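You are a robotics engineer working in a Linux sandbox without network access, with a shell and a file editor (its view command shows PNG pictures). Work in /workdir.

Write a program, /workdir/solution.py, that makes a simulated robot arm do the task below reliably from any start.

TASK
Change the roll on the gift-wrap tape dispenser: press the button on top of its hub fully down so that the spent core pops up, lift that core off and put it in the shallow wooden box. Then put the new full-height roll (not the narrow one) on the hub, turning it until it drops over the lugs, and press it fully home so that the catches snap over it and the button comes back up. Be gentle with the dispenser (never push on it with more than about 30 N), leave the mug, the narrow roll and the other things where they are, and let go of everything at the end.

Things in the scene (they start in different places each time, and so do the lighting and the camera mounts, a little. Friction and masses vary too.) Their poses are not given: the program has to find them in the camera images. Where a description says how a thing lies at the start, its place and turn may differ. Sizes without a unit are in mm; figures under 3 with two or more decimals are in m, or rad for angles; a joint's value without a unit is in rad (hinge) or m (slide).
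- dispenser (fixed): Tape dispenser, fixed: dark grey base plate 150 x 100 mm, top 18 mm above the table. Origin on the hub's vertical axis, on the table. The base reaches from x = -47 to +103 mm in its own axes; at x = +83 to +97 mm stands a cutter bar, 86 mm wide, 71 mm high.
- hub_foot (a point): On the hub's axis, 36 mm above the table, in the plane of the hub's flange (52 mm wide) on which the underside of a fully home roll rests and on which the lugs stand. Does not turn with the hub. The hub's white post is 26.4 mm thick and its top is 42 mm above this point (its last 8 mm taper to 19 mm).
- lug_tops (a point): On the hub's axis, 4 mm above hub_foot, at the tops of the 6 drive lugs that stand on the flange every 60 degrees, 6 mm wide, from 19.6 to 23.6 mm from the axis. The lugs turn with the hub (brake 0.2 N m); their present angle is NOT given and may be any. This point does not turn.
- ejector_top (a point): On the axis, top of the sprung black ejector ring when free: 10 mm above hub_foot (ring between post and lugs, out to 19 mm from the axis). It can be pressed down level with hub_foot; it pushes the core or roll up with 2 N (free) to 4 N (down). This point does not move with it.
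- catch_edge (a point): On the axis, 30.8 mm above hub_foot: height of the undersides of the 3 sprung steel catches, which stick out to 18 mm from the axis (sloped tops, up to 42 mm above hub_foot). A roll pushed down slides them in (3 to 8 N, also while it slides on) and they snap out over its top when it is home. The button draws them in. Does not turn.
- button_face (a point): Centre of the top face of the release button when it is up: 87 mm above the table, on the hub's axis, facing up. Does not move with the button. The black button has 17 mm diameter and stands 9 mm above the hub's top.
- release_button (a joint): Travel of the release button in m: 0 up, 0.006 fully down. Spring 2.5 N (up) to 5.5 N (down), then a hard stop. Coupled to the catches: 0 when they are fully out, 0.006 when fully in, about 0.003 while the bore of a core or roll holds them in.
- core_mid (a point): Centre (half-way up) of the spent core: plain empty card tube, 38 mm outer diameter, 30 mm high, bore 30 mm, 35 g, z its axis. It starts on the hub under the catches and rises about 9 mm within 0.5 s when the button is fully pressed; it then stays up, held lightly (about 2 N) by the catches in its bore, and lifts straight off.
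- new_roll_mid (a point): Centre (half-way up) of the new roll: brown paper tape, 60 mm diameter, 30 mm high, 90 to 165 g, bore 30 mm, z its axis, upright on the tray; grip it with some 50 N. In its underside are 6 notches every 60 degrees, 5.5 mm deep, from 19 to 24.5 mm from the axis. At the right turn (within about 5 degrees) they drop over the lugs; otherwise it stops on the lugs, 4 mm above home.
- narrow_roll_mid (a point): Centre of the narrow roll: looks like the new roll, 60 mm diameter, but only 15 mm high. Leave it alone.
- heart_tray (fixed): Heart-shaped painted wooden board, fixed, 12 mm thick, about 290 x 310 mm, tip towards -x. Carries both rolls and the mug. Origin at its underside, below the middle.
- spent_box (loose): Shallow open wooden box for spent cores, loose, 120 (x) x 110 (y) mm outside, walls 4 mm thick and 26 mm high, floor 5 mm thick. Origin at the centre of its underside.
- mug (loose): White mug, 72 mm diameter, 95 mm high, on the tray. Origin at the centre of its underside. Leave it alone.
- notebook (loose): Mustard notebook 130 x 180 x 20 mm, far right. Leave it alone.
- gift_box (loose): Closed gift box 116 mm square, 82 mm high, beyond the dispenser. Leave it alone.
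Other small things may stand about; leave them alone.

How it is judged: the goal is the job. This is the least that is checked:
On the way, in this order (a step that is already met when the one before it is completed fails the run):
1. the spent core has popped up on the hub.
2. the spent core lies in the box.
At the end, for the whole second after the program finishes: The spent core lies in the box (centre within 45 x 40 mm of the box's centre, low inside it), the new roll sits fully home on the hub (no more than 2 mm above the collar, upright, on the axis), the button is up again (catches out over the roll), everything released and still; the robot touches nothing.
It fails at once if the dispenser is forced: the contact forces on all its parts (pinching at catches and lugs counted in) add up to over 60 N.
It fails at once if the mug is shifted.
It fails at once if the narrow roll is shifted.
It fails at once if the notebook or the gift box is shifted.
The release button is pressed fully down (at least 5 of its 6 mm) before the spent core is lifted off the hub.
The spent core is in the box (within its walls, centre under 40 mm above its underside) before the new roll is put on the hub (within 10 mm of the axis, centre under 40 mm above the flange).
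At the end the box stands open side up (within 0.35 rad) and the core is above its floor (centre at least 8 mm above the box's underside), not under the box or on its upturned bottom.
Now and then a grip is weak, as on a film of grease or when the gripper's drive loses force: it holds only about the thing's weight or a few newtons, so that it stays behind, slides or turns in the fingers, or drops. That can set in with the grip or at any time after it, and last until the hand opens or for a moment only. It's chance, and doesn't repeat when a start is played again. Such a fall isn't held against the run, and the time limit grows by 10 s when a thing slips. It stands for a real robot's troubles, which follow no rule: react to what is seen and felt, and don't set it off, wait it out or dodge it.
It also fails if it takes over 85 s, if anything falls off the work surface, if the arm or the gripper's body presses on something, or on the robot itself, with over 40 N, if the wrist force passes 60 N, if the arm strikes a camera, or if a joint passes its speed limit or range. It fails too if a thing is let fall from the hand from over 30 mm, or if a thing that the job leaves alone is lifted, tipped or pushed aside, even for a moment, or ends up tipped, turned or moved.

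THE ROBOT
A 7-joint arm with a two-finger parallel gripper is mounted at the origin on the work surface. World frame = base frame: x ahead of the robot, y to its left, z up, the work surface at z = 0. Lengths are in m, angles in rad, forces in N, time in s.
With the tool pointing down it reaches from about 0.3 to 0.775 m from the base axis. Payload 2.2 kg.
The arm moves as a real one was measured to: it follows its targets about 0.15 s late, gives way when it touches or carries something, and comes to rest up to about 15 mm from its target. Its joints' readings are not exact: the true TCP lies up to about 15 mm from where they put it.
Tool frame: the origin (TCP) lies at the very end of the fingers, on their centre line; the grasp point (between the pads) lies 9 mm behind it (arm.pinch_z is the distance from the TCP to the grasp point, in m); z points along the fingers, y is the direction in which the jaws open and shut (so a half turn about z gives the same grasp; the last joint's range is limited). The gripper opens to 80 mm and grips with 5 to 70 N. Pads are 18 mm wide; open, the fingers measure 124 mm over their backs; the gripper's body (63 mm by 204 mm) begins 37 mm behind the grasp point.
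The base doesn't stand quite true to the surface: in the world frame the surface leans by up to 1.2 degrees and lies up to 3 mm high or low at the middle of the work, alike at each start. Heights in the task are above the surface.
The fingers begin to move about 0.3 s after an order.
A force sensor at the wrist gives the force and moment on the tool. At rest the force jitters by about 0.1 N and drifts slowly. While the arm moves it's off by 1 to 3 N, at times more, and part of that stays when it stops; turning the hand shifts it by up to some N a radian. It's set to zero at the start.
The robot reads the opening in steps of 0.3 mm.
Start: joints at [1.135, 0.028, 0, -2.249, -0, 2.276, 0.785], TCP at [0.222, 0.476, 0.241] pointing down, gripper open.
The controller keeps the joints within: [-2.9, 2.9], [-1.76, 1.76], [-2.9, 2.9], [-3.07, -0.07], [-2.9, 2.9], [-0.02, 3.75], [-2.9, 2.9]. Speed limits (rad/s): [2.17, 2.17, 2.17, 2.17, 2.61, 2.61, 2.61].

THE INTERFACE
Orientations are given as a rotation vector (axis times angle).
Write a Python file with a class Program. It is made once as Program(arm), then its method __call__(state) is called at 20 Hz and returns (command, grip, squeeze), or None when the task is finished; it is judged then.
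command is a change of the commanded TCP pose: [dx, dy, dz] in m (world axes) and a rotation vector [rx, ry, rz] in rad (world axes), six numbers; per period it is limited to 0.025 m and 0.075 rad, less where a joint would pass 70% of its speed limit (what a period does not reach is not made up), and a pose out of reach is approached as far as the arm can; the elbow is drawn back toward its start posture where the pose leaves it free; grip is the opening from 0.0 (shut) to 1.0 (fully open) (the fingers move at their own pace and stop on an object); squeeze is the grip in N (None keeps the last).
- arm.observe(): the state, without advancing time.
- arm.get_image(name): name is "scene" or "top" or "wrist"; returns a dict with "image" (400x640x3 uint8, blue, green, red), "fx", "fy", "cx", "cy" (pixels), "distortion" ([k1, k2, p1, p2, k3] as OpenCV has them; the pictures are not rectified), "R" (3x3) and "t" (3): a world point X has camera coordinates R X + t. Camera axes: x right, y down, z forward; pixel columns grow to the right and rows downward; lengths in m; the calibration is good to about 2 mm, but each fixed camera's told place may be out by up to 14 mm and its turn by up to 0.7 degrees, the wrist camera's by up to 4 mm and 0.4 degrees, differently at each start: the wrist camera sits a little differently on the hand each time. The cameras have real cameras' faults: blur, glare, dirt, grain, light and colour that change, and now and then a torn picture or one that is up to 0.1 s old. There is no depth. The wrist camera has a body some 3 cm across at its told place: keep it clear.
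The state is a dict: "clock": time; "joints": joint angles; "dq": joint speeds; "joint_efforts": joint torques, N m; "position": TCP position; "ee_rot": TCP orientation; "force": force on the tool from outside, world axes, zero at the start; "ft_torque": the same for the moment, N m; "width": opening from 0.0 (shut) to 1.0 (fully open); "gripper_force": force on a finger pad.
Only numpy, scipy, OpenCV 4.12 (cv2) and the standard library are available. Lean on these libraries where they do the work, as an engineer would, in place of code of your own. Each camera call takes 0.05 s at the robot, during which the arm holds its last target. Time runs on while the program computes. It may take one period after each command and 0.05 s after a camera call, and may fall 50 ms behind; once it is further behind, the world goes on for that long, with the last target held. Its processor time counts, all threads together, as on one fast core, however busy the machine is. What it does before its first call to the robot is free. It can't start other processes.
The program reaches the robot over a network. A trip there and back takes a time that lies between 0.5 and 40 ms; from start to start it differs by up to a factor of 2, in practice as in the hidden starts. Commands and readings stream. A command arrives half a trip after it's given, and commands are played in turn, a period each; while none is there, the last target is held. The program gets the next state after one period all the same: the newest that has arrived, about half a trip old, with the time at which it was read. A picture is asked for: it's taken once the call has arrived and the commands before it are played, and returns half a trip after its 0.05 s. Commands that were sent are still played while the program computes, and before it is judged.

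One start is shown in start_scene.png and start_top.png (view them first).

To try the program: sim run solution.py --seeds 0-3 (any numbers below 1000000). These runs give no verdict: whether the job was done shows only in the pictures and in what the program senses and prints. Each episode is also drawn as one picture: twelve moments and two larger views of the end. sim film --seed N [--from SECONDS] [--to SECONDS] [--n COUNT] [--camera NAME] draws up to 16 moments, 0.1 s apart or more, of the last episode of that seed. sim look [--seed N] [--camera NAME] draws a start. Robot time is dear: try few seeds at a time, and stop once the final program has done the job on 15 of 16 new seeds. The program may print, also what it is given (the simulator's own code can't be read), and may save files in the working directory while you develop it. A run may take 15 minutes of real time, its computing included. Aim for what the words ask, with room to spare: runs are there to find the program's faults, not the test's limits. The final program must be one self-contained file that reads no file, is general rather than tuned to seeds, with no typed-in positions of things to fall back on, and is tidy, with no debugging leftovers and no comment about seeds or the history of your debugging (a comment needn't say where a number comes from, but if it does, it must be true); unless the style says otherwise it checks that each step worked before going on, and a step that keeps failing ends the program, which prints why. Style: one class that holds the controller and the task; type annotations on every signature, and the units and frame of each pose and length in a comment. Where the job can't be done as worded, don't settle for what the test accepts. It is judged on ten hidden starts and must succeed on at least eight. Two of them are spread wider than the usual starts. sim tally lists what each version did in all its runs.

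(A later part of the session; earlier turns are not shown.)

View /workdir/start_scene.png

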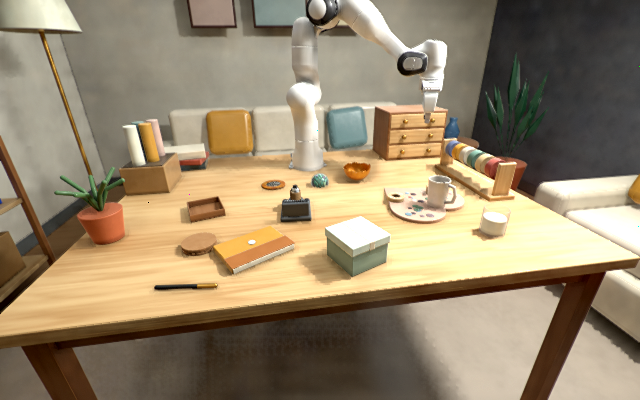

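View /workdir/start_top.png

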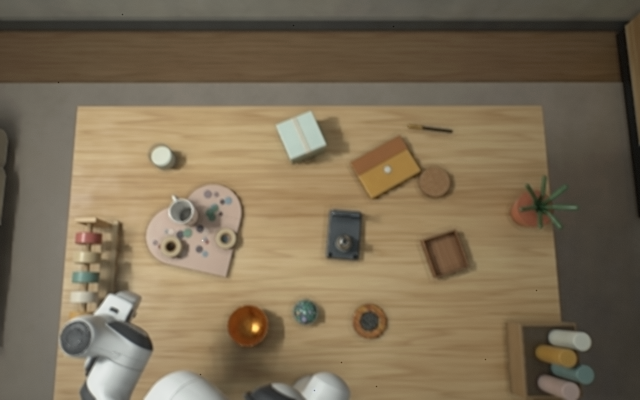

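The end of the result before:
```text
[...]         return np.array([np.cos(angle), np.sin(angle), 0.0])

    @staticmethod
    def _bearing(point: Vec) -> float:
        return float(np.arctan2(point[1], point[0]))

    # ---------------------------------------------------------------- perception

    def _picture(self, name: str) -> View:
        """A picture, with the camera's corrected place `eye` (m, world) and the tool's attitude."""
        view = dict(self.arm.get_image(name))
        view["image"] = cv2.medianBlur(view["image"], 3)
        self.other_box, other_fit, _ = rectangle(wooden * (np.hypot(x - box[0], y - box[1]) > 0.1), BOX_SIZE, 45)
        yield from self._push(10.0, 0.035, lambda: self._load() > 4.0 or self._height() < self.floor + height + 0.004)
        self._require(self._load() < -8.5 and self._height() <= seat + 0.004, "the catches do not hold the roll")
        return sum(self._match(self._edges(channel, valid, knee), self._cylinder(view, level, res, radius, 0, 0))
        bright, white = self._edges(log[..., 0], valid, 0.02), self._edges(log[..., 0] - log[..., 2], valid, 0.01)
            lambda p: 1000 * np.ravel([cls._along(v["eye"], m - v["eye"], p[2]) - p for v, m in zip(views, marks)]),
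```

```bash
cd /workdir && sed -n 1,440p solution.py
```

```bash
cd /workdir && sed -n 441,940p solution.py
```

```text
"""Change the roll on the tape dispenser.

Lengths are in m, angles in rad, forces in N and times in s. Positions are in the world
(base) frame as the joint readings give it, unless a comment says otherwise. The tool always
points down; its yaw is the world heading of its x axis, the side that carries the camera.

The top camera places things roughly and the wrist camera finely, by matching outlines in
plan views. Heights are taken by touch. A step that fails raises RuntimeError and is tried again.
"""
from collections import deque
from typing import Any, Callable, Generator, Optional

import cv2
import numpy as np
from scipy.optimize import least_squares
from scipy.spatial.transform import Rotation

Vec = np.ndarray
View = dict[str, Any]                     # a picture with its calibration
Steps = Generator[Vec, None, Any]         # yields one pose command per period

DT = 0.05
ATTEMPTS = 5
UP = np.array([0.0, 0.0, 1.0])
STILL = np.zeros(4)

# Sizes, and heights above the work surface (..._TOP, ..._FLOOR), m.
BUTTON_TOP, BUTTON_TRAVEL, BUTTON_R, BUTTON_H = 0.087, 0.006, 0.0085, 0.009
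FLANGE_TOP, LUG_H = 0.036, 0.004
CORE_R, CORE_H, CORE_POP, BORE_R = 0.019, 0.030, 0.009, 0.015
ROLL_R, ROLL_H, NARROW_H = 0.030, 0.030, 0.015
TRAY_TOP, MUG_R, MUG_H = 0.012, 0.036, 0.095
BOX_SIZE, BOX_TOP, BOX_FLOOR = (0.120, 0.110), 0.026, 0.005
IN_BOX = 0.053                            # a core this near the box's middle is within its walls
GIFT_SIZE, GIFT_TOP = (0.116, 0.116), 0.082
PLATE_SIZE, PLATE_TOP, CUTTER_TOP = (0.150, 0.100), 0.018, 0.071
PLATE_AHEAD, CUTTER_AHEAD = 0.028, 0.090  # their middles from the hub, along the dispenser's x

# The hand.
FULL_OPENING = 0.080                      # m
GRIP_DEPTH = 0.014                        # m, TCP below the top of a gripped core or roll
TRAVEL_Z = 0.145                          # m, TCP above the surface: a held roll clears the mug
REACH = (0.3, 0.74)                       # m from the base axis, for taking pictures
FINGER_ROW = 298                          # below this row the wrist picture shows the fingers
YAW_RANGE = (-2.0, 3.55)                  # yaw less the TCP's bearing that joint 7 allows
# Boxes round the fingertips, fingers, body and camera, m, tool frame: middle (x, y),
# half sizes (x, y), and the underside's height above the TCP.
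HAND_PARTS = ((0.0, 0.0, 0.010, 0.055, 0.0), (0.0, 0.0, 0.012, 0.062, 0.018),
              (0.0, 0.0, 0.032, 0.102, 0.046), (0.06, -0.017, 0.045, 0.02, 0.072))

# The arm: modified Denavit-Hartenberg a (m), d (m) and alpha (quarter turns) of each link.
LINKS = ((0, 0.333, 0), (0, 0, -1), (0, 0.316, 1), (0.0825, 0, 1), (-0.0825, 0.384, -1),
         (0, 0, 1), (0.088, 0, 1))
JOINT_STEP = 0.6 * DT * np.array([2.17] * 4 + [2.61] * 3)                # rad allowed per period
# Its stiffness and friction, fitted to logged moves.
JOINT_STIFFNESS = np.array([57.0, 45.0, 69.0, 37.0, 66.0, 42.0, 19.0])   # N m/rad
TOOL_STIFFNESS = np.array([580.0] * 3 + [3.7] * 3)                       # N/m and N m/rad
FRICTION = np.array([0.94, 0.9, 1.05, 1.25, 1.4, 1.45, 0.56])            # N m
DAMPING = np.array([6.9, 6.1, 6.8, 6.8, 3.7, 2.8, 1.35])                  # N m s/rad
INERTIA = 4.5                             # kg, felt at the TCP
TRIM_GAIN = np.array([1.0] * 3 + [0.5] * 3)   # 1/s


class Program:
    """The task, its perception and the arm's controller, stepped at 20 Hz."""

    def __init__(self, arm: Any) -> None:
        cv2.setNumThreads(1)
        self.arm = arm
        self.state: dict[str, Any] = {}
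        self.steps = self._task()

        self.goal = np.zeros(3)           # wanted TCP position, m, world
        self.yaw = 0.0                    # wanted tool yaw, rad, world
        self.trail: deque[Vec] = deque(maxlen=5)   # goals [x, y, z, yaw] over the arm's lag
        self.trim = np.zeros(6)           # integrated pose error, m and rad, world
        self.sliding = np.zeros(7)        # the way each joint is meant to turn, -1 to 1
        self.sent = (np.zeros(3), Rotation.identity())   # commanded TCP pose, m, world
        self.opening = FULL_OPENING       # wanted finger gap, m
        self.entry_gap = FULL_OPENING     # finger gap before the last grip, m
        self.squeeze = 30.0               # N
        self.held: Optional[float] = None  # finger gap on the thing in the hand, m
        self.last_held = np.zeros(3)      # TCP position when that gap was last read, m, world
        self.zero = np.zeros(6)           # force (N) and moment (N m) read out of contact, world

        self.mount = np.zeros(3)          # correction of the wrist camera's place, m, tool frame
        self.floor = 0.0                  # z of the work surface at the hub, m, world
        self.hub = np.zeros(3)            # centre of the raised button's face, m, world
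        self.rough_hub = np.zeros(3)      # the same as the top camera put it, m, world
        self.cutter = np.zeros(3)         # from the hub to the cutter bar, m, world axes
        self.box = np.zeros(3)            # middle of the box's rim, m, world
        self.other_box = np.zeros(3)      # the top camera's second guess at it, m, world
        self.tray = np.zeros(3)           # middle of the tray's top, m, world
        self.roll = np.zeros(3)           # centre of the new roll's top where it stands, m, world
        self.roll_out = 0.0               # the held roll's axis from the TCP, m, along tool x
        # Things to keep clear of: xy (m, world), radius (m), top (m above the surface).
        self.things: dict[str, tuple[Vec, float, float]] = {}
        self.popped = False               # the button has let the core up
        self.not_core: list[Vec] = []     # places already checked for a fallen core, m, world
        self.core_boxed = False
        self.roll_on_hub = False
        self.lost: Optional[Vec] = None   # TCP position at which a thing left the hand, m, world

    def __call__(self, state: dict[str, Any]) -> Optional[tuple[Vec, float, float]]:
        self.state = state
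        command = next(self.steps, None)
        if command is None:
            return None
        return command, self.opening / FULL_OPENING, self.squeeze

    # ---------------------------------------------------------------- the task

    def _task(self) -> Steps:
        self.goal = self.state["position"].copy()
        self.yaw = self._bearing(self._attitude().apply([1.0, 0.0, 0.0]))
        self.sent = (self.goal.copy(), self._attitude())
        stages = {"survey the table": self._survey, "find the rolls": self._find_rolls,
                  "find the hub": self._find_hub, "discard the core": self._discard_core,
                  "load the roll": self._load_roll}
        for name, stage in stages.items():
            for attempt in range(ATTEMPTS):
                try:
                    yield from stage(attempt)
                    break
                except RuntimeError as fault:
                    self._say(f"{name}: {fault}")
                    yield from self._back_off()
            else:
                self._say(f"stopping: could not {name}")
                return
        self._say("done: the core is in the box and the new roll is latched")

    def _say(self, text: str) -> None:
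        print(f"{self.state['clock']:5.1f} s  {text}")

    @staticmethod
    def _require(condition: bool, fault: str) -> None:
        if not condition:
            raise RuntimeError(fault)

    def _survey(self, attempt: int) -> Steps:
        """Place the dispenser, box, tray and gift box roughly, from the top camera."""
        yield from self._until(lambda: False, 0.3 * attempt)
        res = 0.005
        centre = np.array([0.55, 0.0, 0.015])     # m, world: the middle of the arm's reach
        view = self._picture("top")
        image, _ = self._plan(view, centre, 0.66, res)
        tint = self._log(image) - self._log(cv2.medianBlur(image, 81))   # against the table's colour
        dark, blue, red = -tint.mean(2), tint[..., 0] - tint[..., 2], tint[..., 2] - tint[..., 1]
        pink = blue + 2 * red
        x, y = self._grid(image.shape[0], res) + centre[:2, None, None]
        reach = (x > 0.28) & (np.hypot(x, y) < 0.88) & (abs(y) < 0.58)

        def sat(channel: Vec, full: float) -> Vec:
            return np.clip(channel / full, 0, 1)

        def rectangle(evidence: Vec, size: tuple[float, float], span: int) -> tuple[Vec, float, float]:
            """The middle (m, world), fit and turn of the best rectangle, turned up to `span` degrees."""
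            found = []
            u, v = self._grid(49, res)
            for turn in np.radians(np.arange(-span, span, 12)):
                c, s = np.cos(turn), np.sin(turn)
                out = np.maximum(abs(c * u + s * v) - size[0] / 2, abs(c * v - s * u) - size[1] / 2)
                inside, rim = out < 0, (out > 0) & (out < 0.02)
                fit = cv2.filter2D(evidence, -1, inside / inside.sum() - rim / rim.sum())
                found.append((*self._peak(fit * reach, centre, res), turn))
            return max(found, key=lambda f: f[1])

        plate, plate_fit, turn = rectangle(np.sqrt(sat(dark, 0.6) * sat(blue, 0.4)), PLATE_SIZE, 90)
        wooden = np.sqrt(sat(dark, 0.5) * sat(red, 0.12)) * (1 - sat(-pink, 0.1))
        box, box_fit, _ = rectangle(wooden, BOX_SIZE, 45)
        self.other_box, other_fit, _ = rectangle(wooden * (np.hypot(x - box[0], y - box[1]) > 0.1), BOX_SIZE, 45)
        minty = np.sqrt(sat(blue, 0.25) * sat(-red, 0.08)) * (1 - sat(dark, 0.2))
        gift, gift_fit, gift_turn = rectangle(minty, GIFT_SIZE, 45)
        disc = cv2.getStructuringElement(cv2.MORPH_ELLIPSE, (55, 55))
        painted = np.sqrt(sat(blue, 0.2) * sat(pink, 0.08)) * (1 - sat(dark - 0.3, 0.3))
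        self.tray, tray_fit = self._peak(cv2.filter2D(painted, -1, disc / disc.sum()) * reach, centre, res)

        self._require(min(plate_fit, box_fit, tray_fit) > 0.15, "dispenser, box or tray not seen")

        self.hub = self.rough_hub = np.r_[(plate - PLATE_AHEAD * self._heading(turn))[:2], BUTTON_TOP]
        self.cutter = CUTTER_AHEAD * self._heading(turn)
        self.box = np.r_[box[:2], BOX_TOP]
        self.things["box"] = (box[:2], 0.075, BOX_TOP)
        if gift_fit > 0.3:
            lid = self._along(view["eye"], gift - view["eye"], GIFT_TOP)
            self.things["gift box"] = (lid[:2], 0.065, GIFT_TOP)
            for k in range(4):
                corner = lid + 0.058 * self._heading(gift_turn + (k + 0.5) * np.pi / 2)
                self.things[f"gift box corner {k}"] = (corner[:2], 0.028, GIFT_TOP)

    def _find_rolls(self, attempt: int) -> Steps:
        """Triangulate both rolls from two wrist views, the taller being the new one; find the mug."""
        bearing = self._bearing(self.tray)
        out = min(np.hypot(*self.tray[:2]) - (0.04, 0.09, 0.0)[attempt % 3], 0.70)
        views = []
        for side in np.array([0.06, -0.06]) * (-1) ** attempt:
            spot = out * self._heading(bearing) + side * self._heading(bearing + np.pi / 2)
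            yield from self._move(spot + 0.23 * UP, bearing)
            views.append((yield from self._look()))

        level, res = np.r_[self.tray[:2], TRAY_TOP + ROLL_H], 0.0014
        seen = [self._peaks(self._roll_map(view, level, 0.2, res), level, res) for view in views]
        tops = []
        for first, _ in seen[0]:
            second, _ = min(seen[1], key=lambda peak: np.linalg.norm(peak[0] - first))
            marks, fits = zip(*(self._see_roll(v, p, 0.004) for v, p in zip(views, (first, second))))
            top, miss = self._triangulate(views, marks)
            self._require(min(fits) > 0.25 and miss < 0.003, "the rolls are not both in plain view")
            tops.append(top)
        narrow, self.roll = sorted(tops, key=lambda top: top[2])
        self._require(abs(self.roll[2] - narrow[2] - (ROLL_H - NARROW_H)) < 0.009,
                      "the rolls' heights cannot be told apart")

        level = np.r_[self.tray[:2], self.roll[2] - ROLL_H + MUG_H]
        rim, fit = self._peak(sum(self._mug_map(v, level, 0.18, res) for v in views), level, res, 0.14)
        self._require(fit > 0.25, "the mug is not seen")
        self.things["narrow roll"] = (narrow[:2], ROLL_R, TRAY_TOP + NARROW_H)
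        self.things["mug"] = (rim[:2], MUG_R, TRAY_TOP + MUG_H)

    def _find_hub(self, attempt: int) -> Steps:
        """Sight the button three times, which also gives the camera's offset from the tool axis."""
        yaw = self._bearing(self.hub) + 0.4 * attempt
        views, marks = [], []
        for turn, back, height, reach in ((0.0, 0.06, 0.07, 0.065), (0.0, 0.0, 0.045, 0.02),
                                          (np.pi / 2, 0.0, 0.045, 0.025)):
            yield from self._move(self.hub - back * self._heading(yaw) + height * UP, yaw + turn)
            views.append((yield from self._look()))
            mark, fit = self._see_button(views[-1], reach)
            self._require(fit > 0.25, "the button is not seen")
            marks.append(mark)
            self.hub = mark

        def misfit(x: Vec) -> Vec:
            """In mm, for x = the button's place (m, world) and the camera's offset (m, tool x and y)."""
            rays = [self._along(v["eye"] + v["tool"].apply([*x[3:], 0]), m - v["eye"], x[2]) - x[:3]
                    for v, m in zip(views, marks)]
            return 1000 * np.r_[np.ravel(rays), 0.1 * x[3:], 0.03 * (x[2] - BUTTON_TOP)]

        best = least_squares(misfit, np.r_[self.hub, 0, 0], x_scale=0.001)
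        self._require(abs(best.fun).max() < 1.5, "the sightings of the button disagree")
        self.hub, self.mount[:2] = best.x[:3], best.x[3:]
        self.floor = self.hub[2] - BUTTON_TOP
        # What only the top camera has seen is off by about as much as the hub was.
        slip = (self.hub - self.rough_hub) * [1, 1, 0]
        self.box, self.other_box = self.box + slip, self.other_box + slip
        for name, (centre, radius, top) in self.things.items():
            if "box" in name:
                self.things[name] = (centre + slip[:2], radius, top)
        self.things["hub"] = (self.hub[:2], CORE_R, BUTTON_TOP)
        self.things["plate"] = ((self.hub + self.cutter / 3)[:2], 0.07, PLATE_TOP)
        self.things["cutter"] = ((self.hub + self.cutter)[:2], 0.045, CUTTER_TOP)

    def _discard_core(self, attempt: int) -> Steps:
        """Get hold of the core, on the hub or where it fell, and lay it in the box."""
        if self.held is None and self.lost is not None:
            core, axis = yield from self._seek_core(attempt)
            if np.linalg.norm((core - self.box)[:2]) < IN_BOX:
                self.lost = None
                return
            yield from self._fetch_core(core, axis)
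        elif self.held is None:
            if not self.popped:
                yield from self._press_button()
            yield from self._pull_core()
        yield from self._box_core()

    def _press_button(self) -> Steps:
        """Push the button to its stop with the shut fingertips; this also fixes all heights."""
        self.opening = 0.0
        yield from self._move(self.hub + 0.013 * UP, self.yaw, 0.15)
        yield from self._until(lambda: self._gap() < 0.004, 2.0)
        yield from self._settle(0.002)
        yield from self._tare()
        lowest = self.hub[2] - 0.02
        loaded = [lowest]                 # heights at which the fingers bear on something
        for _ in range(80):
            if self._load() > 10.0 or self._height() < lowest:
                break
            yield from self._press(13.0, 0.025)
            if self._load() > 2.0:
                loaded.append(self._height())
        yield from self._push(13.0, 0.025, lambda: self._height() < lowest, 0.5)
        stop = self._height()
        travel = max(z - stop for z in loaded if z - stop < 1.5 * BUTTON_TRAVEL)
        self._require(self._load() > 9.0 and travel > 0.7 * BUTTON_TRAVEL, "the button did not go fully down")
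        self.popped = True
        top = stop + BUTTON_TRAVEL
        self.mount[2] += self.hub[2] - top
        self.hub[2], self.floor = top, top - BUTTON_TOP
        self._relax()
        yield from self._move(self.hub + 0.008 * UP, self.yaw, 0.1)

    def _pull_core(self) -> Steps:
        """Grip the popped core and draw it straight up off the hub."""
        yield from self._open(0.064)
        grasp = self._at(self.hub, FLANGE_TOP + CORE_POP + CORE_H - GRIP_DEPTH)
        yield from self._move(grasp, self.yaw, 0.1, 8.0)
        try:
            yield from self._grip(30.0, 2 * CORE_R)
        except RuntimeError:
            if self._gap() < 2 * BORE_R:  # shut on the bare post
                self.lost = self.last_held if self.last_held.any() else self.hub
            raise
        clear = self.hub[2] + CORE_H - GRIP_DEPTH
        yield from self._push(-15.0, 0.05, lambda: self._height() > clear or self._load() < -12.0)
        if self._height() <= clear:
            self.popped = False
            yield from self._release(0.064)
            raise RuntimeError("the core is still caught on the hub")
        self._relax()
        yield from self._rise()

    def _box_core(self) -> Steps:
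        """Carry the core over the box, lower it until it touches the bottom and let go."""
        yaw = self._clear_yaw(self.box, BOX_FLOOR + 0.01)
        yield from self._move(self._at(self.box - 0.025 * self._heading(yaw), TRAVEL_Z), yaw)
        if not self._see_box((yield from self._look())):
            self.box, self.other_box = self.other_box, self.box
            raise RuntimeError("the box is not seen")
        yield from self._move(self._at(self.box, 0.07), yaw, 0.25, 8.0)
        yield from self._set_down(BOX_FLOOR + CORE_H - GRIP_DEPTH, 0.054)
        yield from self._move(self._at(self.goal, 0.135), yaw, 0.3)
        core, fit, _ = self._see_core((yield from self._look()), self._at(self.box, CORE_R), 0.045, 0.0013)
        if fit < 0.3:
            self.lost = self.box
            raise RuntimeError("the core is not seen in the box")

    def _seek_core(self, attempt: int) -> Steps:
        """Find the core after a fall, checking likely places from close by; gives its centre and axis."""
        spot = self.lost if attempt % 2 else (self.lost + self.box) / 2
        view = yield from self._look_down(spot, 0.19 + 0.02 * attempt, -0.02, self.yaw)
        tiles = [self._see_core(view, self._at(spot + [dx, dy, 0], CORE_R), 0.065, 0.0014)
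                 for dx in (-0.13, 0, 0.13) for dy in (-0.13, 0, 0.13)]
        tiles.sort(key=lambda tile: tile[1] * (np.linalg.norm((tile[0] - self.lost)[:2]) - 1.0))
        for place, _, _ in tiles[:3]:
            if any(np.linalg.norm(place - other) < CORE_R for other in self.not_core):
                continue
            view = yield from self._look_down(place, 0.13, 0.04, self.yaw)
            core, fit, axis = self._see_core(view, place, 0.035, 0.0009)
            if fit > 0.34:
                if np.linalg.norm((core - self.box)[:2]) < 2 * IN_BOX:
                    self._see_box(view)
                return core, axis
            self.not_core.append(place)
        if attempt == 2:                  # it may have stayed on the hub after all
            self.lost = None
        raise RuntimeError("the core is not in sight")

    def _fetch_core(self, core: Vec, axis: Vec) -> Steps:
        """Pick up the core whose centre is at `core` (m, world), standing or lying along `axis`."""
        height = CORE_H - GRIP_DEPTH - 0.003
        yaw = self._clear_yaw(core, height, None if axis[2] else self._bearing(axis))
        self.opening = 0.07
        yield from self._move(self._at(core - 0.03 * self._heading(yaw), 0.115), yaw)
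        core, fit, _ = self._see_core((yield from self._look()), core, 0.03, 0.0009)
        self._require(fit > 0.3, "the core has rolled away")
        self.lost = core
        by_ends = not axis[2] and abs(self._heading(yaw) @ axis) < 0.5
        if by_ends:                       # meet the wall, for the pads fit inside the bore
            core = core + 0.012 * self._heading(yaw)
        yield from self._move(self._at(core, 0.11), yaw)
        yield from self._move(self._at(core, height + 0.03), yaw, 0.2, 8.0)
        yield from self._tare()
        yield from self._push(10.0, 0.035, lambda: self._load() > 4.0 or self._height() < self.floor + height + 0.004)
        self._relax()
        yield from self._grip(30.0, CORE_H if by_ends else 2 * CORE_R)
        self.lost = None
        self._relax()
        yield from self._rise()

    def _load_roll(self, attempt: int) -> Steps:
        """Bring the roll onto the hub, from wherever the last attempt left it, and latch it."""
        self.core_boxed = True
        if self.lost is not None:
            yield from self._seek_roll()
        if self.roll_on_hub:
            if (yield from self._tamp_roll()):
                return
        else:
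            if self.held is not None:
                yield from self._return_roll()
            yield from self._pick_roll()
            yield from self._thread_roll()
        yield from self._turn_roll((9.0, 7.5)[attempt % 2])
        yield from self._latch_roll()

    def _pick_roll(self) -> Steps:
        """Sight the roll from above and from close by, grip it clear of its neighbours and lift it."""
        self.opening = FULL_OPENING
        yaw = self._clear_yaw(self.roll, min(self.roll[2] - self.floor, TRAY_TOP + ROLL_H) - GRIP_DEPTH)
        view = yield from self._look_down(self.roll, 0.14, 0.05, yaw)
        self.roll = self._size_up_roll(view, 0.03)
        yield from self._move(self._at(self.roll, 0.135), yaw)
        yield from self._move(self.roll + 0.045 * UP, yaw, 0.2, 8.0)
        close = self._size_up_roll((yield from self._look()), 0.012)
        self.roll = self._along(view["eye"], self.roll - view["eye"], (self.roll[2] + close[2]) / 2)
        yield from self._move(self.roll - GRIP_DEPTH * UP, yaw, 0.11, 8.0)
        yield from self._grip(50.0, 2 * ROLL_R)
        self.roll_out = (self.roll - self.state["position"]) @ self._heading(yaw)
        self._relax()
        yield from self._rise(0.2)

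    def _thread_roll(self) -> Steps:
        """Lower the roll over the post and past the catches, down to the lugs."""
        bearing = self._bearing(self.hub)
        yaw = bearing + np.clip(self.yaw - bearing, -0.8, 2.4)
        axis = self.hub - self.roll_out * self._heading(yaw)
        yield from self._move(self._at(axis, TRAVEL_Z), yaw, 0.3)
        yield from self._move(axis + (ROLL_H - GRIP_DEPTH + 0.012) * UP, yaw, 0.12, 8.0)
        yield from self._settle(0.0015)
        yield from self._tare()
        yield from self._push(16.0, 0.03, lambda: self._load() > 12.0 or self._roll_rise() < -0.007, 5.0)
        self._require(self._roll_rise() < 0.022, "the roll does not go over the post")
        self.roll_on_hub = True
        self._require(self._load() > 12.0, "the roll slid in the fingers")

    def _turn_roll(self, force: float) -> Steps:
        """Turn the roll under a light `force` until it drops over the lugs or they drag the hub round."""
        way = -1.0 if self.yaw - self._bearing(self.hub) > 0.75 else 1.0
        start, start_yaw, dragging = self._height(), self.yaw, 0
        while start - self._height() < 0.7 * LUG_H and dragging < 5 and abs(self.yaw - start_yaw) < 2.3:
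            self.yaw += way * 0.4 * DT
            yield from self._press(force, 0.02)
            dragging = dragging + 1 if -way * self._wrench()[5] > 0.17 else 0
        self.yaw -= way * (0.14 if dragging else 0.08)

    def _latch_roll(self) -> Steps:
        """Press the roll home, tug on it to prove that the catches hold it, and let go."""
        yield from self._push(19.0, 0.03, lambda: self._load() > 16.0 or self._roll_rise() < -0.008, 2.5)
        self._require(self._load() > 16.0, "the roll slid in the fingers")
        yield from self._push(17.0, 0.01, lambda: False, 0.3)
        seat = self._height()
        self._relax()
        yield from self._push(-12.0, 0.025, lambda: self._load() < -8.5 or self._height() > seat + 0.004, 3.0)
        self._require(self._load() < -8.5 and self._height() <= seat + 0.004, "the catches do not hold the roll")
        yield from self._release(FULL_OPENING)
        yield from self._rise()

    def _tamp_roll(self) -> Steps:
```

```text
        """Press on the roll's top with the fingertips. True if it is home; else grip it afresh."""
        yield from self._open(0.046)
        yield from self._move(self.hub + 0.036 * UP, self.yaw)
        yield from self._settle(0.002)
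        yield from self._tare()
        home = self.floor + FLANGE_TOP + ROLL_H
        yield from self._push(18.0, 0.04, lambda: self._load() > 15.0 or self._height() < home - 0.006)
        yield from self._push(17.0, 0.01, lambda: self._height() < home - 0.006, 0.3)
        top = self._height()
        if top < home - 0.006:
            self.roll_on_hub, self.lost = False, self.last_held
            raise RuntimeError("the roll is not on the hub")
        self._relax()
        if top < home + 0.4 * LUG_H:
            yield from self._rise()
            return True
        yield from self._move(np.r_[self.hub[:2], top + 0.008], self.yaw, 0.1)
        yield from self._open(FULL_OPENING)
        yield from self._move(np.r_[self.hub[:2], top - GRIP_DEPTH], self.yaw, 0.1, 8.0)
        yield from self._grip(50.0, 2 * ROLL_R)
        yield from self._push(12.0, 0.03, lambda: self._load() > 8.0 or self._roll_rise() < -0.006, 2.0)
        return False

    def _return_roll(self) -> Steps:
        """Stand the roll where it was picked up, so that it can be gripped square again."""
        height = self.roll[2] - self.floor - GRIP_DEPTH
        yield from self._move(self._at(self.roll, TRAVEL_Z), self._clear_yaw(self.roll, height))
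        yield from self._set_down(height, FULL_OPENING)
        yield from self._rise()

    def _seek_roll(self) -> Steps:
        """Find the roll after a fall."""
        for spot in (self.lost, self.roll, self.hub):
            view = yield from self._look_down(spot, 0.23, -0.02, self.yaw)
            level, res = self._at(spot, TRAY_TOP / 2 + ROLL_H), 0.0014
            for top, fit in self._peaks(self._roll_map(view, level, 0.25, res), level, res):
                if fit > 0.4 and np.linalg.norm(top[:2] - self.things["narrow roll"][0]) > ROLL_R:
                    self.roll, self.lost = top, None
                    self.roll_on_hub = np.linalg.norm((top - self.hub)[:2]) < ROLL_R
                    return
        self.lost, self.roll_on_hub = None, True   # the hub is left to try, by touch
        raise RuntimeError("no upright roll in sight")

    def _back_off(self) -> Steps:
        """After a fault: unload the hand, let go unless it hangs on a thing, and rise to safety."""
        try:
            self._relax()
            if self.held is None or self.roll_on_hub:
                yield from self._release(self.opening or self.entry_gap)
            yield from self._rise(0.15)
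        except RuntimeError as fault:
            self._say(f"backing off: {fault}")

    def _roll_rise(self) -> float:
        """How far (m) the held roll is above home, going by the hand's height."""
        return self._height() - (self.floor + FLANGE_TOP + ROLL_H - GRIP_DEPTH)

    def _at(self, place: Vec, height: float) -> Vec:
        """The point (m, world) over `place` (m, world) that is `height` (m) above the surface."""
        return np.r_[place[:2], self.floor + height]

    def _clear_yaw(self, place: Vec, height: float, square_to: Optional[float] = None) -> float:
        """The nearest yaw that leaves the hand most room at `place` (m, world), `height` (m) up.

        With `square_to`, only yaws along or, second best, across that heading are considered.
        """
        low, high = self._bearing(place) + np.array(YAW_RANGE)
        yaws = np.arange(low, high, 0.05)
        if square_to is not None:
            yaws = np.arange(low + (square_to - low) % (np.pi / 2), high, np.pi / 2)
        room = np.full(len(yaws), 0.035)
        for centre, radius, top in self.things.values():
            x, y = centre - place[:2]
            if np.hypot(x, y) < 0.8 * radius:   # the hand is going into or onto this thing
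                continue
            u, v = x * np.cos(yaws) + y * np.sin(yaws), x * np.sin(yaws) - y * np.cos(yaws)
            for mid_u, mid_v, half_u, half_v, underside in HAND_PARTS:
                beside = np.hypot(np.maximum(abs(u - mid_u) - half_u, 0),
                                  np.maximum(abs(v - mid_v) - half_v, 0)) - radius
                room = np.minimum(room, np.maximum(beside, 2 * (height + underside - top)))
        if square_to is not None:
            room -= 0.008 * abs(np.sin(yaws - square_to))
        best = np.argmax(room - 0.002 * abs(yaws - self.yaw))
        return float(yaws[best])

    # ---------------------------------------------------------------- the controller

    def _step(self, rate: Vec = STILL, spurt: Vec = STILL, pushing: bool = False) -> Steps:
        """One period: command the goal, led against the joints' friction and trimmed against sag.

        `rate` and `spurt` are the intended speed and acceleration of [x, y, z, yaw] (m, rad, s; world).
        While `pushing`, the height is left to the force loop and nothing is trimmed in contact.
        """
        self._check_hold()
        self.trail.append(np.r_[self.goal, self.yaw])
        due, swept = self.trail[0], self.trail[-1] - self.trail[0]
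        error = np.r_[due[:3] - self.state["position"],
                      (self._down(due[3]) * self._attitude().inv()).as_rotvec()]
        error[2] *= not pushing
        if (np.linalg.norm(swept[:3]) > 0.025 or abs(swept[3]) > 0.05
                or (pushing and np.linalg.norm(self._wrench()[:3]) > 1.0)):
            error[:] = 0.0

        jacobian = self._jacobian()
        inverse = np.linalg.pinv(jacobian)
        speeds = inverse[:, [0, 1, 2, 5]] @ rate
        self.sliding = np.clip(self.sliding + DT * (speeds + 0.7 * inverse @ error) / 0.002, -1.0, 1.0)
        self.trim = np.clip(self.trim + DT * TRIM_GAIN * error, -0.08, 0.08)
        torques = 0.85 * FRICTION * self.sliding + DAMPING * speeds + INERTIA * jacobian[:3].T @ spurt[:3]
        stiffness = np.diag(JOINT_STIFFNESS) + jacobian.T @ np.diag(TOOL_STIFFNESS) @ jacobian
        offset = self.trim + jacobian @ np.linalg.solve(stiffness, torques)

        position, attitude = self.sent
        shift = self.goal + offset[:3] - position
        turn = (Rotation.from_rotvec(offset[3:]) * self._down(self.yaw) * attitude.inv()).as_rotvec()
        command = np.r_[shift, turn]
        command /= max(1.0, np.linalg.norm(shift) / 0.0245, np.linalg.norm(turn) / 0.074,
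                       np.max(np.abs(inverse @ command) / JOINT_STEP))
        self.sent = (position + command[:3], Rotation.from_rotvec(command[3:]) * attitude)
        yield command

    def _check_hold(self) -> None:
        """Notice the fingers closing on nothing. A thing lost over the hub is taken to be on it."""
        if self.held is None:
            return
        if abs(self._gap() - self.held) < 0.001:
            self.last_held = self.state["position"]
        elif self._gap() < self.held - 0.01:
            self.held = None
            if np.linalg.norm((self.last_held - self.hub)[:2]) > 0.008:
                self.lost = self.last_held
            else:
                self.roll_on_hub = self.core_boxed
            raise RuntimeError("it slipped out of the fingers")

    def _move(self, goal: Vec, yaw: float, speed: float = 0.4, limit: float = 20.0) -> Steps:
        """Go straight to `goal` (m, world) and `yaw` at up to `speed` (m/s), meeting under `limit` N."""
        start = np.r_[self.goal, self.yaw]
        way = np.r_[goal, yaw] - start
        length, swing = np.linalg.norm(way[:3]), self._bearing(goal) - self._bearing(start)
        turn = max(abs(way[3]), abs(way[3] - swing), 1.2 * abs(swing))
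        count = round(max(1.6 * length / speed, 1.2 * turn, 2.1 * length ** (1 / 3), 0.2) / DT)
        duration = count * DT
        for u in np.linspace(0, 1, count + 1)[1:]:
            now = start + way * u ** 3 * (10 - 15 * u + 6 * u * u)
            self.goal, self.yaw = now[:3], now[3]
            yield from self._step(way * 30 * (u - u * u) ** 2 / duration,
                                  way * 60 * (u - u * u) * (1 - 2 * u) / duration ** 2)
            self._require(self._load() < limit or way[2] > 0.005, "the hand met something")

    def _rise(self, speed: float = 0.3) -> Steps:
        """Go straight up to the travel height, if below it."""
        if self.goal[2] < self.floor + TRAVEL_Z:
            yield from self._move(self._at(self.goal, TRAVEL_Z), self.yaw, speed)

    def _press(self, force: float, speed: float) -> Steps:
        """One period of seeking a downward `force` (N) at up to `speed` (m/s), yielding sideways."""
        sink = np.clip(0.004 * (force - self._load()), -speed, speed)
        self.goal[2] -= DT * sink
        side = self._wrench()[:2]
        self.goal[:2] += DT * 0.002 * (side - np.clip(side, -0.7, 0.7))
        yield from self._step(np.array([0.0, 0.0, -sink * (sink * force > 0), 0.0]), pushing=True)

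    def _push(self, force: float, speed: float, done: Callable[[], bool], timeout: float = 4.0) -> Steps:
        """Seek a downward `force` (N, negative pulls up) until `done` or `timeout` (s)."""
        for _ in range(round(timeout / DT)):
            if done():
                return
            yield from self._press(force, speed)

    def _relax(self) -> None:
        """Stop pushing: make the hand's present position the goal."""
        self.goal = self.state["position"].copy()
        self.trail.clear()

    def _until(self, done: Callable[[], bool], timeout: float) -> Steps:
        """Hold the goal until `done` or `timeout` (s)."""
        for _ in range(round(timeout / DT)):
            if done():
                return
            yield from self._step()

    def _settle(self, tolerance: float) -> Steps:
        """Wait, though not for long, until the TCP rests within `tolerance` (m) of its goal."""
        yield from self._until(
            lambda: np.linalg.norm(self.goal - self.state["position"]) < tolerance and self._still(), 1.5)

    def _tare(self) -> Steps:
        readings = []
        for _ in range(3):
            yield from self._step()
            readings.append(np.r_[self.state["force"], self.state["ft_torque"]])
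        self.zero = np.mean(readings, axis=0)

    def _open(self, gap: float) -> Steps:
        """Bring the empty fingers to `gap` (m)."""
        self.opening = gap
        yield from self._until(lambda: abs(self._gap() - gap) < 0.004, 2.0)

    def _grip(self, squeeze: float, size: float) -> Steps:
        """Close on a thing `size` (m) wide with `squeeze` (N), letting the hand centre itself on it."""
        yield from self._settle(0.002)
        self._require(self._load() < 6.0, "the fingers stand on something")
        yield from self._tare()
        self.entry_gap, self.opening, self.squeeze = self.opening, 0.0, squeeze
        yield from self._push(0.0, 0.0, lambda: self._gap() < size + 0.003, 1.2)
        yield from self._push(0.0, 0.0, lambda: False, 0.3)
        self._require(abs(self._gap() - size) < 0.005, "the fingers missed")
        self._require(self.state["gripper_force"] > 0.5 * squeeze, "the grip is weak")
        self.held = self._gap()

    def _release(self, gap: float) -> Steps:
        """Unload the hand and open it to `gap` (m)."""
        self.held, self.opening = None, gap
        self._relax()
        yield from self._push(0.0, 0.02, lambda: self._gap() > gap - 0.004, 2.0)
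        self._relax()

    def _set_down(self, height: float, gap: float) -> Steps:
        """Lower the held thing until it stands, near TCP `height` (m above the surface); open to `gap`."""
        yield from self._move(self._at(self.goal, height + 0.02), self.yaw, 0.15, 8.0)
        yield from self._settle(0.004)
        yield from self._tare()
        lowest = self.floor + height - 0.022
        yield from self._push(10.0, 0.03, lambda: self._load() > 4.0 or self._height() < lowest)
        self._require(self._load() > 4.0, "found nothing to set it down on")
        yield from self._release(gap)

    def _jacobian(self) -> Vec:
        """The TCP's velocity and spin (m/s and rad/s, world) per unit speed of each joint."""
        frame, origin, columns = np.eye(3), np.zeros(3), []
        turns = Rotation.from_euler("XZ", np.c_[np.array(LINKS)[:, 2] * np.pi / 2, self.state["joints"]])
        for (a, d, _), turn in zip(LINKS, turns.as_matrix()):
            origin = origin + a * frame[:, 0]
            frame = frame @ turn
            origin = origin + d * frame[:, 2]
            columns.append(np.r_[np.cross(frame[:, 2], self.state["position"] - origin), frame[:, 2]])
        return np.transpose(columns)

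    def _still(self) -> bool:
        return np.abs(self.state["dq"]).max() < 0.04

    def _wrench(self) -> Vec:
        """Contact force (N) and moment (N m) on the tool, world axes."""
        return np.r_[self.state["force"], self.state["ft_torque"]] - self.zero

    def _load(self) -> float:
        """The force (N) with which the hand presses down."""
        return self._wrench()[2]

    def _height(self) -> float:
        """The TCP's z, m, world."""
        return self.state["position"][2]

    def _gap(self) -> float:
        """The gap between the pads, m."""
        return self.state["width"] * FULL_OPENING

    def _attitude(self) -> Rotation:
        """From the tool frame to the world."""
        return Rotation.from_rotvec(self.state["ee_rot"])

    @staticmethod
    def _down(yaw: float) -> Rotation:
        return Rotation.from_euler("xz", [np.pi, yaw])

    @staticmethod
    def _heading(angle: float) -> Vec:
        return np.array([np.cos(angle), np.sin(angle), 0.0])

    @staticmethod
    def _bearing(point: Vec) -> float:
        return float(np.arctan2(point[1], point[0]))

    # ---------------------------------------------------------------- perception

    def _picture(self, name: str) -> View:
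        """A picture, with the camera's corrected place `eye` (m, world) and the tool's attitude."""
        view = dict(self.arm.get_image(name))
        view["image"] = cv2.medianBlur(view["image"], 3)
        view["tool"] = self._attitude()
        view["eye"] = -view["R"].T @ view["t"]
        view["rows"] = len(view["image"]) - 1
        if name == "wrist":
            view["rows"] = FINGER_ROW
            view["eye"] += view["tool"].apply(self.mount)
        return view

    def _look(self) -> Steps:
        """A wrist picture, once the arm has stood still for longer than a picture can be old."""
        calm = 0
        for _ in range(24):
            yield from self._step()
            calm = calm + 1 if self._still() else 0
            if calm >= 3:
                break
        return self._picture("wrist")

    def _look_down(self, place: Vec, height: float, back: float, yaw: float) -> Steps:
        """A wrist picture of `place` (m, world), the TCP `height` (m) up and `back` (m) along tool -x."""
        yaw = self._bearing(place) + np.clip(yaw - self._bearing(place), *YAW_RANGE)
        spot = place - back * self._heading(yaw)
        spot *= np.clip(np.hypot(*spot[:2]), *REACH) / np.hypot(*spot[:2])
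        yield from self._move(self._at(spot, height), yaw)
        return (yield from self._look())

    def _see_button(self, view: View, reach: float) -> tuple[Vec, float]:
        res = 0.0005
        image, valid = self._plan(view, self.hub, reach + 0.03, res)
        log = self._log(image)
        fit = self._match(self._edges(-log.mean(2), valid, 0.05),
                          self._cylinder(view, self.hub, res, BUTTON_R, 0.0, -BUTTON_H))
        fit += 0.5 * self._match(self._edges(log[..., 2] - log[..., 0], valid, 0.025),
                                 self._cylinder(view, self.hub, res, CORE_R, -0.021, -0.051))
        return self._peak(fit, self.hub, res, reach)

    def _see_box(self, view: View) -> bool:
        """Correct the box's place, if it shows in the picture."""
        res, level = 0.002, np.r_[self.box[:2], self.floor + BOX_TOP]
        image, valid = self._plan(view, level, 0.15, res)
        log = self._log(image)
        edges = self._edges(log[..., 2] - 1.5 * log[..., 1], valid, 0.015)
        corners = np.array([[1, 1, 0], [1, -1, 0], [-1, -1, 0], [-1, 1, 0]]) * [*BOX_SIZE, 0] / 2
        fits = []
        for turn in np.arange(0, np.pi, np.pi / 30):
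            rim = Rotation.from_rotvec(turn * UP).apply(corners)
            fits.append(self._match(edges, self._outline(view, level, res, np.r_[rim, rim - BOX_TOP * UP])))
        middle, fit = self._peak(np.max(fits, axis=0), level, res, 0.07)
        if fit > 0.35:
            self.box = middle
            self.things["box"] = (middle[:2], 0.075, BOX_TOP)
        return fit > 0.35

    def _see_core(self, view: View, near: Vec, reach: float, res: float) -> tuple[Vec, float, Vec]:
        """A loose core within `reach` (m) of `near`: its centre (m, world), the fit and its axis.

        Card hardly differs from wood, so its outline is matched whichever side is the darker.
        """
        image, valid = self._plan(view, near, reach + 0.035, res)
        log = self._log(image)
        dark = self._edges(-log.mean(2), valid, 18 * res)
        warmth = log[..., 2] - log[..., 0]
        edges = (self._unsigned(dark) + self._unsigned(self._edges(warmth, valid, 9 * res))) / 2
        blue, _, red = np.median(self._log(view["image"][::8, ::8]), axis=(0, 1))
        brown = (warmth > 0.5 * (red - blue)) & (warmth < red - blue + 0.65)
        likely = np.minimum(1.25 * cv2.blur(brown.astype(np.float32), (round(CORE_H / res),) * 2), 1)
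        x, y = self._grid(len(image), res) + near[:2, None, None]
        lookalikes = [self.things[name] for name in ("hub", "narrow roll", "gift box") if name in self.things]
        for centre, radius, top in lookalikes + [(self.roll[:2], ROLL_R, TRAY_TOP + ROLL_H)]:
            shown = self._along(view["eye"], self._at(centre, 0.7 * top) - view["eye"], near[2])
            likely *= np.hypot(x - shown[0], y - shown[1]) > radius + 0.015
        angles = np.linspace(0, 2 * np.pi, 32, endpoint=False)[:, None]
        found = []
        for axis in [UP] + [self._heading(a) for a in np.arange(0, np.pi, np.pi / 12)]:
            across = np.cross(axis, UP) if axis[2] == 0 else self._heading(0.0)
            ring = np.cos(angles) * across + np.sin(angles) * np.cross(axis, across)
            facing = axis @ (view["eye"] - near) / np.linalg.norm(view["eye"] - near)
            end = axis * np.copysign(CORE_H / 2, facing)
            body = self._outline(view, near, res, np.r_[CORE_R * ring + end, CORE_R * ring - end])
            fit = self._match(edges, self._unsigned(body))
            if abs(facing) > 0.2:
                share = 0.5 * abs(facing)
                bore = self._match(dark, self._outline(view, near, res, 0.95 * BORE_R * ring + end))
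                fit = (1 - share) * fit + share * bore
            found.append((*self._peak(fit * likely, near, res, reach), axis))
        return max(found, key=lambda f: f[1])

    def _see_roll(self, view: View, near: Vec, reach: float) -> tuple[Vec, float]:
        """The centre of a roll's top (m, world) within `reach` (m) of `near`, at its level, and the fit."""
        res = 0.0007
        return self._peak(self._roll_map(view, near, reach + 0.036, res), near, res, reach)

    def _size_up_roll(self, view: View, reach: float) -> Vec:
        """The centre of the new roll's top (m, world), its height taken from its apparent size."""
        mark, fit = self._see_roll(view, self.roll, reach)
        if fit < 0.3:
            self.lost = self.roll
            raise RuntimeError("the roll is not where it was")
        tops = np.array([self._along(view["eye"], mark - view["eye"], z)
                         for z in mark[2] + np.linspace(-0.015, 0.015, 11)])
        fits = np.array([self._see_roll(view, top, 0.002)[1] for top in tops])
        top = np.average(tops, axis=0, weights=np.exp((fits - fits.max()) / 0.03))
        return top

    def _roll_map(self, view: View, level: Vec, half: float, res: float) -> Vec:
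        """How like a roll's top each place is: dark bore, orange card ring, yellow tape.

        The bore and the rim show a little smaller than their nominal sizes.
        """
        image, valid = self._plan(view, level, half, res)
        blue, green, red = cv2.split(self._log(image))
        rings = ((-(blue + green + red) / 3, 0.02, 0.95 * BORE_R), (red - green, 0.01, CORE_R),
                 (2.3 * green - blue - red, 0.015, 0.985 * ROLL_R))
        return sum(self._match(self._edges(channel, valid, knee), self._cylinder(view, level, res, radius, 0, 0))
                   for channel, knee, radius in rings) / 3

    def _mug_map(self, view: View, level: Vec, half: float, res: float) -> Vec:
        """How like the mug's rim each place is: a thin bright ring round a colourless inside."""
        image, valid = self._plan(view, level, half, res)
        log = self._log(image)
        bright, white = self._edges(log[..., 0], valid, 0.02), self._edges(log[..., 0] - log[..., 2], valid, 0.01)
        outer, inner = (self._cylinder(view, level, res, r, 0, 0) for r in (MUG_R, MUG_R - 0.004))
        return (self._match(bright + white, outer) - self._match(bright, inner)) / 3

    @staticmethod
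    def _plan(view: View, level: Vec, half: float, res: float) -> tuple[Vec, Vec]:
        """The picture laid on the level plane through `level` (m, world), and where it is valid.

        The plan reaches `half` (m) each way, at `res` (m) a pixel; columns run along x, rows along y.
        """
        n = round(half / res)
        corner = level - [n * res, n * res, 0]
        to_camera = view["R"] @ np.c_[res * np.eye(3)[:, :2], corner - view["eye"]]
        lens = np.array([[view["fx"], 0, view["cx"]], [0, view["fy"], view["cy"]], [0, 0, 1]])
        u, v = cv2.initUndistortRectifyMap(lens, view["distortion"], np.linalg.inv(to_camera), np.eye(3),
                                           (2 * n + 1, 2 * n + 1), cv2.CV_32FC1)
        image = cv2.remap(view["image"], u, v, cv2.INTER_LINEAR, borderMode=cv2.BORDER_REPLICATE)
        return image, (u > 0) & (u < view["image"].shape[1] - 1) & (v > 0) & (v < view["rows"])

    @staticmethod
    def _log(image: Vec) -> Vec:
        return np.log(image.astype(np.float32) + 6)

    @staticmethod
    def _grid(size: int, res: float) -> Vec:
        """The x and y (m) of a square plan's pixels, from its middle."""
        line = (np.arange(size) - size // 2) * res
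        return np.array(np.meshgrid(line, line))

    @staticmethod
    def _edges(channel: Vec, valid: Vec, knee: float) -> Vec:
        """The channel's gradient, levelling off to unit length where it is well above `knee`."""
        smooth = cv2.GaussianBlur(channel, (0, 0), 1.0)
        dx, dy = (cv2.Sobel(smooth, -1, *order, scale=1 / 8) for order in ((1, 0), (0, 1)))
        scale = valid / (cv2.magnitude(dx, dy) + np.float32(knee))
        return np.array([dx * scale, dy * scale])

    @staticmethod
    def _unsigned(field: Vec) -> Vec:
        """A field of vectors with their angles doubled, so that opposite ones agree."""
        x, y = field
        return np.array([x * x - y * y, 2 * x * y]) / (np.hypot(x, y) + np.float32(1e-9))

    @classmethod
    def _outline(cls, view: View, level: Vec, res: float, points: Vec) -> Vec:
        """Inward normals of a convex body's silhouette in the plan; `points` are m from `level`."""
        flat = (cls._along(view["eye"], level + points - view["eye"], level[2]) - level)[:, :2] / res
        n, fine = int(abs(flat).max()) + 3, 4
        mask = np.zeros(((2 * n + 1) * fine,) * 2, np.uint8)
        hull = cv2.convexHull(np.round(16 * ((flat + n + 0.5) * fine - 0.5)).astype(np.int32))
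        cv2.fillConvexPoly(mask, hull, 255, shift=4)
        mask = cv2.resize(mask, (2 * n + 1,) * 2, interpolation=cv2.INTER_AREA)
        normals = np.array([cv2.Sobel(mask, cv2.CV_32F, *order) for order in ((1, 0), (0, 1))])
        return normals / np.hypot(*normals).sum()

    @classmethod
    def _cylinder(cls, view: View, level: Vec, res: float, radius: float, top: float, bottom: float) -> Vec:
        """The outline of an upright cylinder whose ends lie `top` and `bottom` (m) above `level`."""
        angles = np.linspace(0, 2 * np.pi, 48, endpoint=False)
        ring = radius * np.c_[np.cos(angles), np.sin(angles), np.zeros(48)]
        return cls._outline(view, level, res, np.r_[ring + top * UP, ring + bottom * UP])

    @staticmethod
    def _match(edges: Vec, outline: Vec) -> Vec:
        """How well the edges follow the outline at each place, up to 1."""
        return sum(cv2.filter2D(e, -1, o, borderType=cv2.BORDER_CONSTANT) for e, o in zip(edges, outline))

    @staticmethod
    def _peak(fit: Vec, level: Vec, res: float, reach: float = 1.0) -> tuple[Vec, float]:
        """The best place (m, world) within `reach` (m) of a plan's middle, and its fit."""
        n = len(fit) // 2
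        m = min(round(reach / res), n - 1)
        _, best, _, place = cv2.minMaxLoc(fit[n - m:n + m + 1, n - m:n + m + 1])
        column, row = np.array(place) + n - m
        fine = [np.clip((a - c) / min(2 * (a - 2 * b + c), -1e-9), -0.5, 0.5)
                for a, b, c in (fit[row, column - 1:column + 2], fit[row - 1:row + 2, column])]
        return level + res * np.array([column + fine[0] - n, row + fine[1] - n, 0.0]), best

    @classmethod
    def _peaks(cls, fit: Vec, level: Vec, res: float) -> list[tuple[Vec, float]]:
        """The two best places that lie at least a roll's radius apart."""
        x, y = cls._grid(len(fit), res) + level[:2, None, None]
        found = []
        for _ in range(2):
            found.append(cls._peak(fit, level, res))
            fit = fit * (np.hypot(x - found[-1][0][0], y - found[-1][0][1]) > ROLL_R)
        return found

    @staticmethod
    def _along(eye: Vec, ray: Vec, z: float) -> Vec:
        """Where rays from `eye` reach the height `z` (m, world)."""
        return eye + ray * (z - eye[2]) / ray[..., 2:]

    @classmethod
    def _triangulate(cls, views: list[View], marks: list[Vec]) -> tuple[Vec, float]:
        """The point (m, world) where the sight lines through `marks` meet, and by how far they miss."""
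        fit = least_squares(
            lambda p: 1000 * np.ravel([cls._along(v["eye"], m - v["eye"], p[2]) - p for v, m in zip(views, marks)]),
            marks[0], x_scale=0.001)
        return fit.x, abs(fit.fun).max() / 1000
```

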